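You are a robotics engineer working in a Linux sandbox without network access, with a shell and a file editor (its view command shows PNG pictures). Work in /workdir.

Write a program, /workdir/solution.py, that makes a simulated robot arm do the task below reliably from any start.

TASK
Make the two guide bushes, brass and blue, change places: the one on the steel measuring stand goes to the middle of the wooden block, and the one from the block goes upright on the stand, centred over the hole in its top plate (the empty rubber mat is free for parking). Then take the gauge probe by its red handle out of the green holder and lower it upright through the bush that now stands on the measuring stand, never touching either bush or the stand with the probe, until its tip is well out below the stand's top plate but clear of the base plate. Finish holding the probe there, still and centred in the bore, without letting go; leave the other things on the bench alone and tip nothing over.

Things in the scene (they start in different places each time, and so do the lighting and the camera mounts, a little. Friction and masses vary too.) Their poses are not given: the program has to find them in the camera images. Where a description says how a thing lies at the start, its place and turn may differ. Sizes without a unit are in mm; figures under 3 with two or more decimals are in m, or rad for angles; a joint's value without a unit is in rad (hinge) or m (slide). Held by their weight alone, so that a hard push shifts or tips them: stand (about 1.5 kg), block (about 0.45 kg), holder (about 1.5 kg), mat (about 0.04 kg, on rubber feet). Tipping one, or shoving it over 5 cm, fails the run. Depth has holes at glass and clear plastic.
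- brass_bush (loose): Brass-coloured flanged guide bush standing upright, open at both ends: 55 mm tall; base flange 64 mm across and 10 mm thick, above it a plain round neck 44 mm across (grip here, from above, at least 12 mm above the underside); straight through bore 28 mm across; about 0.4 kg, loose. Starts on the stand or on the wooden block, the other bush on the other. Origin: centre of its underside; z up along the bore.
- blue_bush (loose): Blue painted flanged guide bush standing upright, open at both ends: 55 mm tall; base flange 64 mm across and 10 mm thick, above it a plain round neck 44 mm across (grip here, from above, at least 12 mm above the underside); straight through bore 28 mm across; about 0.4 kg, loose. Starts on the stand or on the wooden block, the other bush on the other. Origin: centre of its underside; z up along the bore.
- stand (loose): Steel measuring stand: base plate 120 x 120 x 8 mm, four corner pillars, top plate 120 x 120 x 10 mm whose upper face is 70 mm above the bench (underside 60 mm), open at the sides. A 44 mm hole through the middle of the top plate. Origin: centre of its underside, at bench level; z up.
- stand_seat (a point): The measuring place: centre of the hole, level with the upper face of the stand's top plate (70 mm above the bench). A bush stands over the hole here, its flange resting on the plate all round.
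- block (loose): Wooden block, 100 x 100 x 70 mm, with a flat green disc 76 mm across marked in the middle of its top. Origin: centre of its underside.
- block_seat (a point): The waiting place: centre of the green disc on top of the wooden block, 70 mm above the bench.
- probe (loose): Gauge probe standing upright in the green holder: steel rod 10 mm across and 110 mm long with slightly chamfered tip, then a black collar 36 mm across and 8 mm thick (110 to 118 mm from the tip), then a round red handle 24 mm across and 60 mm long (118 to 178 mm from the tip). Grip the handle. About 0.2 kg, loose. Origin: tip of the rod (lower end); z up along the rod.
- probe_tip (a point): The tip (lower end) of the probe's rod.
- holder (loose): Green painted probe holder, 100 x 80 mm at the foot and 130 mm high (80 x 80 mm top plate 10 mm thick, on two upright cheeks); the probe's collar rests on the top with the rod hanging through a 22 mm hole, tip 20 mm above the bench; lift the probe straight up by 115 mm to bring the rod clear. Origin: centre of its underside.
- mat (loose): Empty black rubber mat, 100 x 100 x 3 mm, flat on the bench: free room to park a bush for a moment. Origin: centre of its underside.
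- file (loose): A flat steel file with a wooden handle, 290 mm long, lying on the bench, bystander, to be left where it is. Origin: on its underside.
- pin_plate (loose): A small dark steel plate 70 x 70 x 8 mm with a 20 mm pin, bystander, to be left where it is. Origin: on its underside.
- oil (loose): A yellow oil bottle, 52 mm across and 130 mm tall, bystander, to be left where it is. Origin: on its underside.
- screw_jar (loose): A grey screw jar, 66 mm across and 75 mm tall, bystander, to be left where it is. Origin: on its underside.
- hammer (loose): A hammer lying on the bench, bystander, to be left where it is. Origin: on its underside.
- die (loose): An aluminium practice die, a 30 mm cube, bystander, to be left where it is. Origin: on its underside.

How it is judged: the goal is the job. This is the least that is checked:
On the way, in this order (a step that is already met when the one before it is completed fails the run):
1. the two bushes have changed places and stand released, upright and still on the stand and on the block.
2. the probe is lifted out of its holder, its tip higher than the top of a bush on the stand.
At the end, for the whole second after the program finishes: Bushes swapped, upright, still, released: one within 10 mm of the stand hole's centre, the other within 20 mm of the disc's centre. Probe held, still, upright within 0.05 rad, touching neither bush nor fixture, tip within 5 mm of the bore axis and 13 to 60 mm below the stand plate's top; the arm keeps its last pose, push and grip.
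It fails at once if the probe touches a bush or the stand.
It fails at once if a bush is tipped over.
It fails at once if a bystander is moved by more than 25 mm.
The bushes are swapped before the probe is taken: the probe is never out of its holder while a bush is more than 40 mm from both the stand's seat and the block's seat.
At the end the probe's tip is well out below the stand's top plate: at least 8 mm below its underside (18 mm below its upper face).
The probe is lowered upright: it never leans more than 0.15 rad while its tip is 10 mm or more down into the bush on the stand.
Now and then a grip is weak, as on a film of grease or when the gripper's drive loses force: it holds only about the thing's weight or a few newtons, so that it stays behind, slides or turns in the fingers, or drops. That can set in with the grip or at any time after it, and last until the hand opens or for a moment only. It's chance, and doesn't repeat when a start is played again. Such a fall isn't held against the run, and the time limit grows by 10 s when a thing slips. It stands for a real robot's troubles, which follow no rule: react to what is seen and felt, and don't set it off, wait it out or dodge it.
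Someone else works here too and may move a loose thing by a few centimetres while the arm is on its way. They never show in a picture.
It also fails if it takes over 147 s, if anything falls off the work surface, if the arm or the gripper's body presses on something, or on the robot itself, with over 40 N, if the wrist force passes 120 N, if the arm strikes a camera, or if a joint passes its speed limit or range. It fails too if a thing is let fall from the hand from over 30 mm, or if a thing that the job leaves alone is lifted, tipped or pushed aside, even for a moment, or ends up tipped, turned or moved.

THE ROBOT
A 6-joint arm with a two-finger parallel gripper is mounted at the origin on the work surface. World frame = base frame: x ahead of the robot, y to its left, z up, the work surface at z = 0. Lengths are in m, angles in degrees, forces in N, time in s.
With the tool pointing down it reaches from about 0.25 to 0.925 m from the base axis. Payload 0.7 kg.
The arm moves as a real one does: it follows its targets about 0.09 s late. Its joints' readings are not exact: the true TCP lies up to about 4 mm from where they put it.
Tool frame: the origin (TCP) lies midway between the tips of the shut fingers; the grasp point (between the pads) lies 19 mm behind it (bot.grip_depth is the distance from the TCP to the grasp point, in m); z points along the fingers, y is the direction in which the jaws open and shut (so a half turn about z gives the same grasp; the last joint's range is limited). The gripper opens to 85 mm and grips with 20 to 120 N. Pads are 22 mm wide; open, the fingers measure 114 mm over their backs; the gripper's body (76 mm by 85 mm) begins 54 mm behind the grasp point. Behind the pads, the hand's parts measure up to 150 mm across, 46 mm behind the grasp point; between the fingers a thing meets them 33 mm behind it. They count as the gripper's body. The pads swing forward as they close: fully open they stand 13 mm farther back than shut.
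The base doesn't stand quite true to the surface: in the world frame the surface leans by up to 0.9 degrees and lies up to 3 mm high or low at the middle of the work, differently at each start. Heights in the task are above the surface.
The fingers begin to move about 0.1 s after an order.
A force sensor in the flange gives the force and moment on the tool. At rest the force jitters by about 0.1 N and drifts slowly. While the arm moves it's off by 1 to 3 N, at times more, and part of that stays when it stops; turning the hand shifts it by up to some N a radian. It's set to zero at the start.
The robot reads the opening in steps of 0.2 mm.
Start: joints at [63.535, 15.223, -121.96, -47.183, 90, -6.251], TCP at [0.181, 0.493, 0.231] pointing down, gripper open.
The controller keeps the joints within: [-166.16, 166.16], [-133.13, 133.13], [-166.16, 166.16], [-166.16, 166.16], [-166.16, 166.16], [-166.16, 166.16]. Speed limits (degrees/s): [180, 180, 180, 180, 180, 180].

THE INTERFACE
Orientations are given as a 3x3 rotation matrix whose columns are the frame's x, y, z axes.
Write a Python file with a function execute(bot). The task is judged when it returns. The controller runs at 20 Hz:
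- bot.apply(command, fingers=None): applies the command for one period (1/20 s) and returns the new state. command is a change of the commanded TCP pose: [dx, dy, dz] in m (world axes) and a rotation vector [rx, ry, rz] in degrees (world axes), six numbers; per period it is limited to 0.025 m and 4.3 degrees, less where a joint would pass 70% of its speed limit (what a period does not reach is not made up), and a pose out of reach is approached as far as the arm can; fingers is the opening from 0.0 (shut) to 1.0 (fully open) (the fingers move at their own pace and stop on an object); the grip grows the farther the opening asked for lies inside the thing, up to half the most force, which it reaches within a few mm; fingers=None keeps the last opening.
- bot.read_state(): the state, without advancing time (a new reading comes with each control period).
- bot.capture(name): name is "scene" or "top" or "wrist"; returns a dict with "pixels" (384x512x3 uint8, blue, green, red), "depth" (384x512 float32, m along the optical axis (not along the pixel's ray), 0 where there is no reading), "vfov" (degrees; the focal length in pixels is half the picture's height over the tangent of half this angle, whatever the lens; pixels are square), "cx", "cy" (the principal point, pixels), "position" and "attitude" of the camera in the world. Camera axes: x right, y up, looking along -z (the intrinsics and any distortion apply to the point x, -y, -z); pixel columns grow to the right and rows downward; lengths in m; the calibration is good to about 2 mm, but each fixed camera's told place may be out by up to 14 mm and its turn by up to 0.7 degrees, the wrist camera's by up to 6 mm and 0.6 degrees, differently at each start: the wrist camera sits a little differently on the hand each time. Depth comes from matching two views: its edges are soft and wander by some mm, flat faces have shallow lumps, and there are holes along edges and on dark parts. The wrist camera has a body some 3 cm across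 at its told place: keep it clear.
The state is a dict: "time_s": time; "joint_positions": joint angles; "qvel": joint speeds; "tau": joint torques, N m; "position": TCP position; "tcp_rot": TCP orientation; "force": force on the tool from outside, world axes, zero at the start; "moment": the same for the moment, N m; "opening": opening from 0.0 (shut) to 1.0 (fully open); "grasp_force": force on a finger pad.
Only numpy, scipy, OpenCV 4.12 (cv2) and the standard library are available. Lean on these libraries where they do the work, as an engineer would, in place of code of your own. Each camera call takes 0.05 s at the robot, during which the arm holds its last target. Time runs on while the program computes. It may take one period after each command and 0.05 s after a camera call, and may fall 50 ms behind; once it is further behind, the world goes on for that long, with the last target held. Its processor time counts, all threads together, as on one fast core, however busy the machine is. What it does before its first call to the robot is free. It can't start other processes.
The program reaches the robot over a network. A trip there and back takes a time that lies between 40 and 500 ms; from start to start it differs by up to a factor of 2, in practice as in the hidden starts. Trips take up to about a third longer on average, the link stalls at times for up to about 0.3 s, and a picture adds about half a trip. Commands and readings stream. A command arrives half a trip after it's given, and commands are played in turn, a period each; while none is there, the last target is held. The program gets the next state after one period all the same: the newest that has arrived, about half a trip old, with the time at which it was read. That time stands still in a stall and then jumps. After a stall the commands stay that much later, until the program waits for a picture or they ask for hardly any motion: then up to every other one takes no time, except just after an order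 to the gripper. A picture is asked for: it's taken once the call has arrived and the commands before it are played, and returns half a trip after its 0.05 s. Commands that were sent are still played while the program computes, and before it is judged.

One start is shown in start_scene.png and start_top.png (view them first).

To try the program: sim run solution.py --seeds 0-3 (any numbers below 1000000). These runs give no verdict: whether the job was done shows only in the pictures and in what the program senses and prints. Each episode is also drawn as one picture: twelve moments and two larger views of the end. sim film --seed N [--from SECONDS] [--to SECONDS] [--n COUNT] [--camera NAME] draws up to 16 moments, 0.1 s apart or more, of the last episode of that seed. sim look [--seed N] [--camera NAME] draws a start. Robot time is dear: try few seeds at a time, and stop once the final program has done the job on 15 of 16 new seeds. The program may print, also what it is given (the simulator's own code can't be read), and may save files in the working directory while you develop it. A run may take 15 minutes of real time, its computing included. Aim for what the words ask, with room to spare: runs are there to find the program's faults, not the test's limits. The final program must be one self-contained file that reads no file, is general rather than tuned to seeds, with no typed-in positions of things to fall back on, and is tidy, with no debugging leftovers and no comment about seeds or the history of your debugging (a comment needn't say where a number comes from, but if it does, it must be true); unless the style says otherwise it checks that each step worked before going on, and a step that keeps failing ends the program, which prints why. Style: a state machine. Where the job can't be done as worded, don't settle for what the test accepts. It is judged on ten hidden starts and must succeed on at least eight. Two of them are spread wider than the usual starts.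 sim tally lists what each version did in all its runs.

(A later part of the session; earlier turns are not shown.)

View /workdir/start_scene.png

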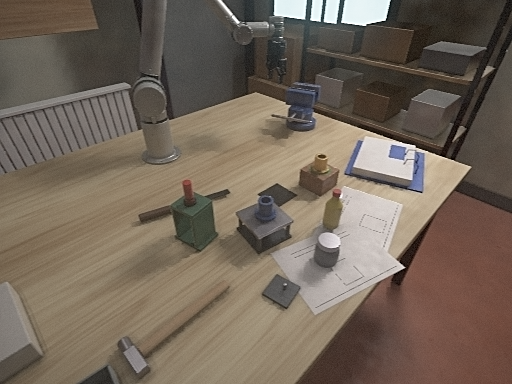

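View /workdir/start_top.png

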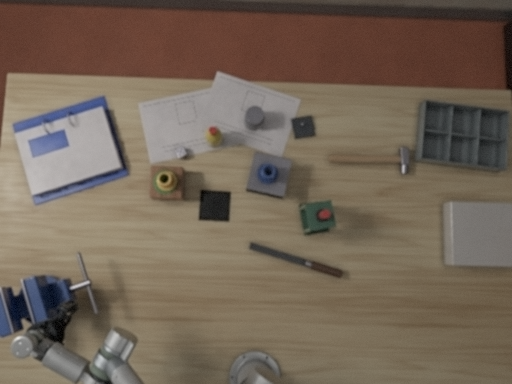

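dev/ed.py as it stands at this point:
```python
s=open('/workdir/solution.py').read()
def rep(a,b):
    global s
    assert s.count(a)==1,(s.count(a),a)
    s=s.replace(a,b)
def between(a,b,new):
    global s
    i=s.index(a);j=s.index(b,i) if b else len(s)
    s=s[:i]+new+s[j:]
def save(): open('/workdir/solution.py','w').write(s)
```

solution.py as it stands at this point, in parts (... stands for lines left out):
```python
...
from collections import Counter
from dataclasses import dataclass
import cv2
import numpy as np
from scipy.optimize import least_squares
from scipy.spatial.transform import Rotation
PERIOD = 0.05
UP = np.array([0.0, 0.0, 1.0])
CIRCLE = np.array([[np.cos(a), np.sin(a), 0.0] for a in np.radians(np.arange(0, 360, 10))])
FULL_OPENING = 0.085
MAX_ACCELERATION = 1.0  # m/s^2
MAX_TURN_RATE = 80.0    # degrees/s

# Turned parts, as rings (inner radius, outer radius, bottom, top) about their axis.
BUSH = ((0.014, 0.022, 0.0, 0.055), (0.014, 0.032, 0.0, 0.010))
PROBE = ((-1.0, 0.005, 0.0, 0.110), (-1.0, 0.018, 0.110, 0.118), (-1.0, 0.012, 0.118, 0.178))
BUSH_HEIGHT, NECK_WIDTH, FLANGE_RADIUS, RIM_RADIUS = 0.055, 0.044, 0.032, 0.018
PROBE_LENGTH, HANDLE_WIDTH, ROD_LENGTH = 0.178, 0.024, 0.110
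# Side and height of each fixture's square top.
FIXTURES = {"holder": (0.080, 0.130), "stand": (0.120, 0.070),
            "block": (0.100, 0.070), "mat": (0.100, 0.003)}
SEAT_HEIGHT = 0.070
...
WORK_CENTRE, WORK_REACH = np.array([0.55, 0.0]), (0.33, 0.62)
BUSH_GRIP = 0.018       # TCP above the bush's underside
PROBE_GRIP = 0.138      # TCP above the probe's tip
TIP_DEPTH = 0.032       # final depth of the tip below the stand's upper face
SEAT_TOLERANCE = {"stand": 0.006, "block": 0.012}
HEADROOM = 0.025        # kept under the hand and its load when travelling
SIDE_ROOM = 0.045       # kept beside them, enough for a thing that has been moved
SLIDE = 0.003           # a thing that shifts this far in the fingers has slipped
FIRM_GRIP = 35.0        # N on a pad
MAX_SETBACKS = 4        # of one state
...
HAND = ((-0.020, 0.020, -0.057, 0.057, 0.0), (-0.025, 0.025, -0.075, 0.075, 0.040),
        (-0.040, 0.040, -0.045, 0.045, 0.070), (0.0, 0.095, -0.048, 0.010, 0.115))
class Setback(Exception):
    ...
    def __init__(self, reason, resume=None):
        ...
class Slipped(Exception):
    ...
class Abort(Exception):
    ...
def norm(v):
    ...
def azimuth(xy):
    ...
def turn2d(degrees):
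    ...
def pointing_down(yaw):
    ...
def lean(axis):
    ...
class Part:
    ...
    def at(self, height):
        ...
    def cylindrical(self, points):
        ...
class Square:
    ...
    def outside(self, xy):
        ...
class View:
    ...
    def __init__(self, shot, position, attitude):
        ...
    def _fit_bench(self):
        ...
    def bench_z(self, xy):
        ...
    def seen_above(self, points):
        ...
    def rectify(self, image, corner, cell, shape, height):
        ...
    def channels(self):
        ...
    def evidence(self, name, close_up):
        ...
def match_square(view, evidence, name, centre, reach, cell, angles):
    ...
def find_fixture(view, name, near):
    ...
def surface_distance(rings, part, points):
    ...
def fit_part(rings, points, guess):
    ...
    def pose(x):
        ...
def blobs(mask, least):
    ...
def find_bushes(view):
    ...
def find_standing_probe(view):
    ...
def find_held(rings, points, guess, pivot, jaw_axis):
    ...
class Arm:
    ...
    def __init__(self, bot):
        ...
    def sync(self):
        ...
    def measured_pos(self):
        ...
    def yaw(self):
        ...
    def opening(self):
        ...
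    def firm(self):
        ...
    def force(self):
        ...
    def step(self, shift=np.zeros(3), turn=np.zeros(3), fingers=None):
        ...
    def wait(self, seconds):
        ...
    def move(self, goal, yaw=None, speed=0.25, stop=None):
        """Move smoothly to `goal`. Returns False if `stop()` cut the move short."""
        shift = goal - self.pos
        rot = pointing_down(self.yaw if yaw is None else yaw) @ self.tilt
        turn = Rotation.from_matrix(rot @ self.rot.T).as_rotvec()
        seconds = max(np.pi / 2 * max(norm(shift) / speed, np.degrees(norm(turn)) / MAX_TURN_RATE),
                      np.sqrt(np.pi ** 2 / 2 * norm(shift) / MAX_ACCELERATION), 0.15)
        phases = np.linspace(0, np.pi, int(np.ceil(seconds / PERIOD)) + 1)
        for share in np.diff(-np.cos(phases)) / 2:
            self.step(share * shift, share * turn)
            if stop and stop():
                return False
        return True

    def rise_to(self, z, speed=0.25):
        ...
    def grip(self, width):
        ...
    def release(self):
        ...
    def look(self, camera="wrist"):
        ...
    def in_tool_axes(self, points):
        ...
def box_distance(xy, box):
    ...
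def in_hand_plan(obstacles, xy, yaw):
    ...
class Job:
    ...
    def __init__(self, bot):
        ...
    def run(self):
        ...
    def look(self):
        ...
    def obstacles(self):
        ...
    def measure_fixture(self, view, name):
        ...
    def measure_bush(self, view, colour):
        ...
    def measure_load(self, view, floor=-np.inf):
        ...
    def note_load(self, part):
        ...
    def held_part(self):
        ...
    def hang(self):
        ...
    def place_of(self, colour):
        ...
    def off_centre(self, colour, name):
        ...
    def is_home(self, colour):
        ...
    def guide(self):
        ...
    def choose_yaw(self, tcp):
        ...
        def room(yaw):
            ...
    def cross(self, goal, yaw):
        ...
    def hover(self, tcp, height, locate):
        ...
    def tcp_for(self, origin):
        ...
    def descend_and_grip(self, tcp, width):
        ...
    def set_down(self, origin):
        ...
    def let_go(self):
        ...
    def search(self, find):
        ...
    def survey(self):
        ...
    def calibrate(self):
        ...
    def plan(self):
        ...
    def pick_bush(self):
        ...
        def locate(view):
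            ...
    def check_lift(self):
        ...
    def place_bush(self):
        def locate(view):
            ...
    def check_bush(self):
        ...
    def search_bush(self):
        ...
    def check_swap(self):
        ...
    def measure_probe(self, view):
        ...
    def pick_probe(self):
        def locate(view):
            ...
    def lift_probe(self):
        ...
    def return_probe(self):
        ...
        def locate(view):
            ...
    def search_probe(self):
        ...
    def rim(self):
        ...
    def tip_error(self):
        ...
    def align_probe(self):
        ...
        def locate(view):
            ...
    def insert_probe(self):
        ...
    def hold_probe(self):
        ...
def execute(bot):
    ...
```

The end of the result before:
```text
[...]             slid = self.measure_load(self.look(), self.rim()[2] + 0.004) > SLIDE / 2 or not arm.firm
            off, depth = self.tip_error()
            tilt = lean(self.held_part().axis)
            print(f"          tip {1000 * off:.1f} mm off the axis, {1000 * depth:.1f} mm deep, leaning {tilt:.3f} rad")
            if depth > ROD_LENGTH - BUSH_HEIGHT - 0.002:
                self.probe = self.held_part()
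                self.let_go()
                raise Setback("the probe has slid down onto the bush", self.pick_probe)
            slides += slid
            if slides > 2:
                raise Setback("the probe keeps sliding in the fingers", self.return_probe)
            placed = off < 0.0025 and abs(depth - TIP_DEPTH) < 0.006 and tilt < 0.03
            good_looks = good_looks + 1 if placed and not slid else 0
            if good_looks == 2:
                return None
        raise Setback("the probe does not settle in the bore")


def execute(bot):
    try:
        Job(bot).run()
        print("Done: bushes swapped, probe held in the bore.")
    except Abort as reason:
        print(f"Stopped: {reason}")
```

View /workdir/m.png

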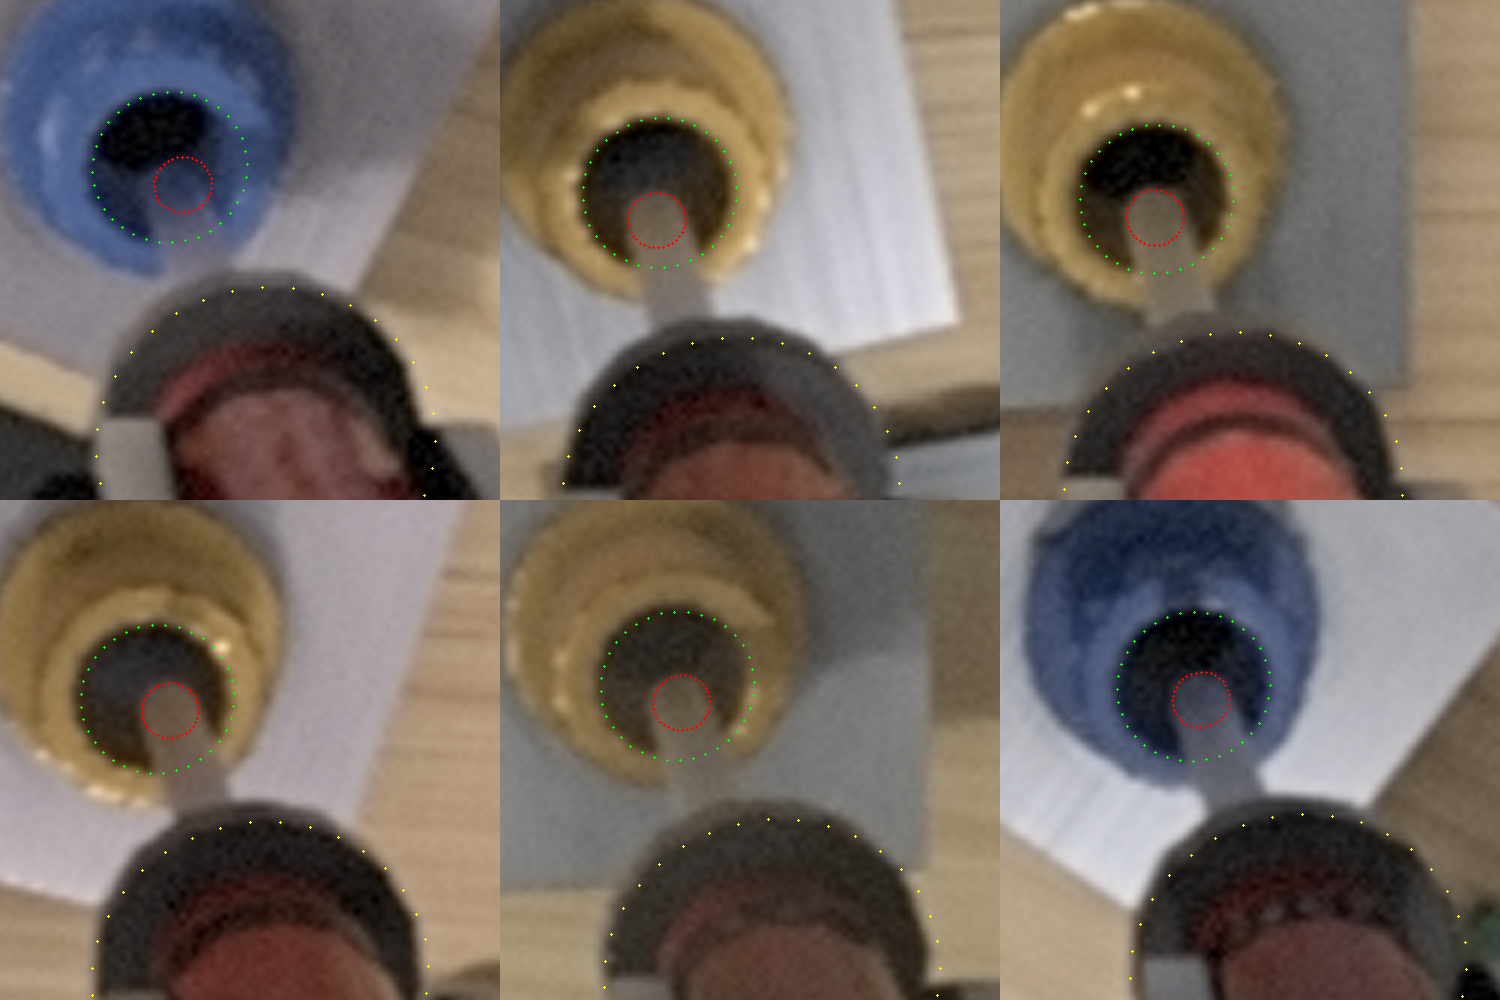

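```bash
cd /workdir; PYTHONPATH=dev python3 - <<'E'
from ed import *
between('''        shift = goal - self.pos
''','''            if stop and stop():''','''        start, start_rot, shift = self.pos, self.rot, goal - self.pos
        spin = 0.0 if yaw is None else yaw - self.yaw
        righting = Rotation.from_matrix(pointing_down(self.yaw) @ self.tilt @ start_rot.T).as_rotvec()
        degrees = abs(spin) + np.degrees(norm(righting))
        seconds = max(np.pi / 2 * max(norm(shift) / speed, degrees / MAX_TURN_RATE),
                      np.sqrt(np.pi ** 2 / 2 * norm(shift) / MAX_ACCELERATION), 0.15)
        phases = np.linspace(0, np.pi, int(np.ceil(seconds / PERIOD)) + 1)[1:]
        for share in (1 - np.cos(phases)) / 2:
            turned = Rotation.from_euler("z", share * spin, degrees=True) * Rotation.from_rotvec(share * righting)
            turn = Rotation.from_matrix(turned.as_matrix() @ start_rot @ self.rot.T).as_rotvec()
            self.step(start + share * shift - self.pos, turn)
''')
rep('''# Turned parts, as rings (inner radius, outer radius, bottom, top) about their axis.
''','''# Turned parts, as rings (inner radius, outer radius, bottom, top) about their axis.
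# A negative inner radius makes a ring solid.
''')
save()
E
cat > dev/sum.sh <<'E'
grep -vE ' s  (survey|calibrate|plan|pick_bush|check_lift|place_bush|check_bush|check_swap|pick_probe|lift_probe|align_probe|insert_probe|hold_probe)$|printed:|drawn' $1 | sed 's/(forces smoothed.*limit)//; s/^ *//'
E
sim run solution.py --seeds 200-205 > dev/f1.txt; sh dev/sum.sh dev/f1.txt
```

```text
seed 200: ran (79.77 s, 1.52 s of it while the program computed)
peaks : {'wrist_N': 19.31, 'joint_speed': 0.43}
blue bush on the mat, 0.4 mm off centre
the stand is 21 mm from where it was expected
brass bush on the block, 1.0 mm off centre
blue bush on the stand, 1.1 mm off centre
tip 2.0 mm off the axis, 32.0 mm deep, leaning 0.007 rad
tip 1.8 mm off the axis, 32.0 mm deep, leaning 0.006 rad
Done: bushes swapped, probe held in the bore.
seed 201: ran (80.71 s, 1.44 s of it while the program computed)
peaks : {'wrist_N': 17.16, 'joint_speed': 0.42}
blue bush on the mat, 1.1 mm off centre
brass bush on the block, 1.2 mm off centre
blue bush on the stand, 1.2 mm off centre
tip 2.2 mm off the axis, 32.0 mm deep, leaning 0.016 rad
tip 0.7 mm off the axis, 32.0 mm deep, leaning 0.007 rad
Done: bushes swapped, probe held in the bore.
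seed 202: ran (88.46 s, 1.66 s of it while the program computed)
peaks : {'wrist_N': 18.58, 'joint_speed': 0.43}
brass bush on the mat, 0.9 mm off centre
blue bush on the block, 0.9 mm off centre
brass bush on the stand, 1.4 mm off centre
tip 0.4 mm off the axis, 32.0 mm deep, leaning 0.002 rad
tip 0.8 mm off the axis, 32.0 mm deep, leaning 0.005 rad
Done: bushes swapped, probe held in the bore.
seed 203: ran (94.4 s, 1.55 s of it while the program computed)
peaks : {'wrist_N': 18.48, 'joint_speed': 0.42}
blue bush on the mat, 0.8 mm off centre
the stand is 22 mm from where it was expected
brass bush on the block, 0.1 mm off centre
blue bush on the stand, 1.2 mm off centre
tip 1.0 mm off the axis, 32.0 mm deep, leaning 0.003 rad
tip 0.5 mm off the axis, 31.9 mm deep, leaning 0.002 rad
Done: bushes swapped, probe held in the bore.
seed 204: ran (81.59 s, 1.48 s of it while the program computed)
peaks : {'wrist_N': 15.51, 'joint_speed': 0.43}
blue bush on the mat, 1.0 mm off centre
brass bush on the block, 0.9 mm off centre
blue bush on the stand, 0.8 mm off centre
tip 0.4 mm off the axis, 32.0 mm deep, leaning 0.006 rad
tip 0.8 mm off the axis, 32.0 mm deep, leaning 0.004 rad
Done: bushes swapped, probe held in the bore.
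seed 205: ran (73.74 s, 1.53 s of it while the program computed)
peaks : {'wrist_N': 23.4, 'joint_speed': 0.42}
blue bush on the mat, 1.4 mm off centre
brass bush on the block, 0.5 mm off centre
blue bush on the stand, 0.9 mm off centre
tip 0.5 mm off the axis, 31.9 mm deep, leaning 0.009 rad
tip 0.4 mm off the axis, 31.9 mm deep, leaning 0.003 rad
Done: bushes swapped, probe held in the bore.
6 run
```

```bash
cd /workdir; sim run solution.py --seeds 206-210 > dev/f2.txt; sh dev/sum.sh dev/f2.txt
```

```text
seed 206: ran (83.52 s, 1.66 s of it while the program computed)
peaks : {'wrist_N': 11.72, 'joint_speed': 0.43}
blue bush on the mat, 0.8 mm off centre
brass bush on the block, 0.3 mm off centre
blue bush on the stand, 0.5 mm off centre
lift_probe: the probe slid in the fingers
62.0 s  return_probe
tip 1.8 mm off the axis, 32.0 mm deep, leaning 0.002 rad
tip 1.3 mm off the axis, 32.0 mm deep, leaning 0.003 rad
Done: bushes swapped, probe held in the bore.
seed 207: ran (88.28 s, 1.42 s of it while the program computed)
peaks : {'wrist_N': 14.62, 'joint_speed': 0.49}
blue bush on the mat, 1.7 mm off centre
brass bush on the block, 0.8 mm off centre
blue bush on the stand, 0.6 mm off centre
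lift_probe: the probe slid in the fingers
64.8 s  return_probe
tip 0.5 mm off the axis, 32.0 mm deep, leaning 0.005 rad
tip 0.7 mm off the axis, 31.9 mm deep, leaning 0.005 rad
Done: bushes swapped, probe held in the bore.
seed 208: ran (87.79 s, 1.67 s of it while the program computed)
peaks : {'wrist_N': 9.81, 'joint_speed': 0.43}
blue bush on the mat, 0.0 mm off centre
check_lift: the bush slid in the fingers
brass bush on the block, 1.2 mm off centre
blue bush on the stand, 1.1 mm off centre
tip 1.3 mm off the axis, 32.0 mm deep, leaning 0.014 rad
tip 1.1 mm off the axis, 32.0 mm deep, leaning 0.012 rad
Done: bushes swapped, probe held in the bore.
seed 209: ran (79.93 s, 1.64 s of it while the program computed)
peaks : {'wrist_N': 9.47, 'joint_speed': 0.43}
the mat is 20 mm from where it was expected
brass bush on the mat, 0.7 mm off centre
the stand is 20 mm from where it was expected
blue bush on the block, 0.3 mm off centre
brass bush on the stand, 0.3 mm off centre
the holder is 27 mm from where it was expected
tip 0.7 mm off the axis, 32.0 mm deep, leaning 0.004 rad
tip 1.0 mm off the axis, 32.0 mm deep, leaning 0.007 rad
Done: bushes swapped, probe held in the bore.
seed 210: ran (92.73 s, 1.69 s of it while the program computed)
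peaks : {'wrist_N': 15.28, 'joint_speed': 0.44}
the mat is 29 mm from where it was expected
brass bush on the mat, 2.2 mm off centre
the stand is 27 mm from where it was expected
blue bush on the block, 0.6 mm off centre
place_bush: the fingers have closed on nothing
47.3 s  search_bush
brass bush on the stand, 1.7 mm off centre
the holder is 30 mm from where it was expected
tip 0.4 mm off the axis, 32.0 mm deep, leaning 0.003 rad
tip 1.2 mm off the axis, 32.0 mm deep, leaning 0.003 rad
Done: bushes swapped, probe held in the bore.
5 run
```

```bash
cd /workdir; sim run solution.py --seeds 211-215 > dev/f3.txt; sh dev/sum.sh dev/f3.txt; sim film --seed 210 --from 44 --to 52 --n 12
```

```text
seed 211: ran (88.95 s, 1.93 s of it while the program computed)
peaks : {'wrist_N': 15.48, 'joint_speed': 0.42}
blue bush on the mat, 1.0 mm off centre
brass bush on the block, 0.8 mm off centre
blue bush on the stand, 0.4 mm off centre
tip 0.5 mm off the axis, 31.9 mm deep, leaning 0.010 rad
tip 1.4 mm off the axis, 31.9 mm deep, leaning 0.012 rad
Done: bushes swapped, probe held in the bore.
seed 212: ran (81.59 s, 2.22 s of it while the program computed)
peaks : {'wrist_N': 14.37, 'joint_speed': 0.43}
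blue bush on the mat, 1.5 mm off centre
brass bush on the block, 0.5 mm off centre
blue bush on the stand, 1.4 mm off centre
lift_probe: the probe slid in the fingers
61.3 s  return_probe
tip 1.2 mm off the axis, 31.9 mm deep, leaning 0.008 rad
tip 1.0 mm off the axis, 32.0 mm deep, leaning 0.008 rad
Done: bushes swapped, probe held in the bore.
seed 213: ran (80.17 s, 2.17 s of it while the program computed)
peaks : {'wrist_N': 17.3, 'joint_speed': 0.42}
brass bush on the mat, 1.8 mm off centre
blue bush on the block, 0.1 mm off centre
brass bush on the stand, 0.5 mm off centre
tip 1.4 mm off the axis, 32.0 mm deep, leaning 0.001 rad
tip 1.0 mm off the axis, 32.0 mm deep, leaning 0.006 rad
Done: bushes swapped, probe held in the bore.
seed 214: ran (93.07 s, 2.53 s of it while the program computed)
peaks : {'wrist_N': 14.66, 'joint_speed': 0.43}
brass bush on the mat, 1.2 mm off centre
blue bush on the block, 1.3 mm off centre
brass bush on the stand, 0.5 mm off centre
lift_probe: the probe slid in the fingers
69.9 s  return_probe
tip 0.6 mm off the axis, 32.0 mm deep, leaning 0.011 rad
tip 1.1 mm off the axis, 31.9 mm deep, leaning 0.010 rad
Done: bushes swapped, probe held in the bore.
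seed 215: ran (84.66 s, 2.0 s of it while the program computed)
peaks : {'wrist_N': 18.55, 'joint_speed': 0.42}
brass bush on the mat, 1.4 mm off centre
blue bush on the block, 1.1 mm off centre
brass bush on the stand, 1.2 mm off centre
tip 0.4 mm off the axis, 32.0 mm deep, leaning 0.006 rad
tip 0.6 mm off the axis, 31.9 mm deep, leaning 0.008 rad
Done: bushes swapped, probe held in the bore.
5 run
picture: /workdir/pics/part_1_210.png
```

View /workdir/pics/part_1_210.png

```bash
cd /workdir; python3 -c "
import cv2,numpy as np,glob
im=[cv2.resize(cv2.imread(glob.glob(f'pics/film_*_{s}.png')[0])[675:],(800,300),interpolation=cv2.INTER_AREA) for s in range(200,216)]
for k in (0,1):cv2.imwrite(f'm{k}.png',np.vstack([np.hstack(im[8*k+i:8*k+i+2]) for i in range(0,8,2)]))"; sim tally | tail -8; grep -hA3 -B2 'probe slid' dev/f2.txt dev/f3.txt; grep -nE 'DBG|seed|open\(' solution.py
```

View /workdir/m0.png

View /workdir/m1.png

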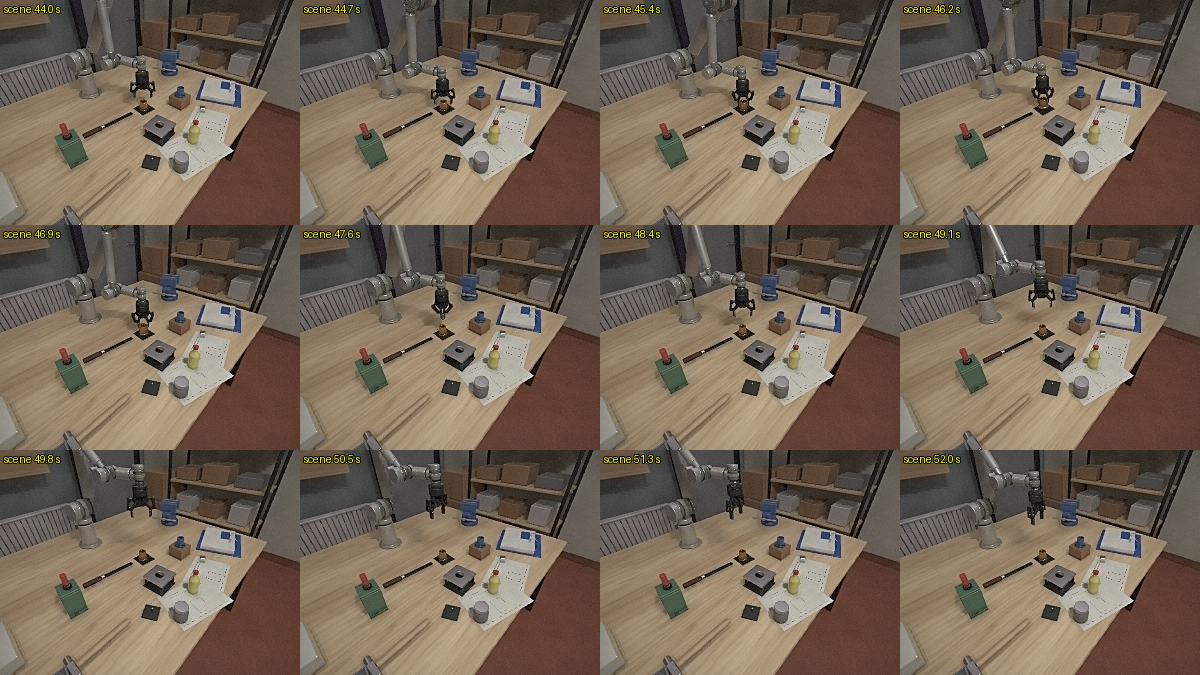

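```text
version 2, dev/e1.py: 2 runs, on seeds 3-4; peak wrist force 2 N, highest fall 0 mm, largest shift of a thing to be left alone 0 mm
version 3, dev/rec.py: 1 runs, on seeds 3; peak wrist force 42 N, highest fall 0 mm, largest shift of a thing to be left alone 1 mm
version 4, dev/rec.py: 1 runs, on seeds 5; peak wrist force 22 N, highest fall 0 mm, largest shift of a thing to be left alone 1 mm
version 5, dev/rec.py: 4 runs, on seeds 6-9; peak wrist force 19 N, highest fall 0 mm, largest shift of a thing to be left alone 1 mm
version 6, dev/rec.py: 1 runs, on seeds 10; peak wrist force 48 N, highest fall 0 mm, largest shift of a thing to be left alone 0 mm
version 7, dev/recA.py: 1 runs, on seeds 109; peak wrist force 10 N, highest fall 78 mm, largest shift of a thing to be left alone 0 mm
version 8, dev/recB.py: 1 runs, on seeds 112; peak wrist force 25 N, highest fall 20 mm, largest shift of a thing to be left alone 0 mm
version 9, solution.py as it stands: 16 runs, on seeds 200-215; peak wrist force 23 N, highest fall 1 mm, largest shift of a thing to be left alone 1 mm
      54.1 s  pick_probe
      60.8 s  lift_probe
              lift_probe: the probe slid in the fingers
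      62.0 s  return_probe
      63.2 s  pick_probe
      67.4 s  lift_probe
--
      57.7 s  pick_probe
      63.5 s  lift_probe
              lift_probe: the probe slid in the fingers
      64.8 s  return_probe
      67.8 s  pick_probe
      72.2 s  lift_probe
--
      54.3 s  pick_probe
      60.1 s  lift_probe
              lift_probe: the probe slid in the fingers
      61.3 s  return_probe
      62.4 s  pick_probe
      66.5 s  lift_probe
--
      61.3 s  pick_probe
      68.7 s  lift_probe
              lift_probe: the probe slid in the fingers
      69.9 s  return_probe
      72.7 s  pick_probe
      77.1 s  lift_probe
```

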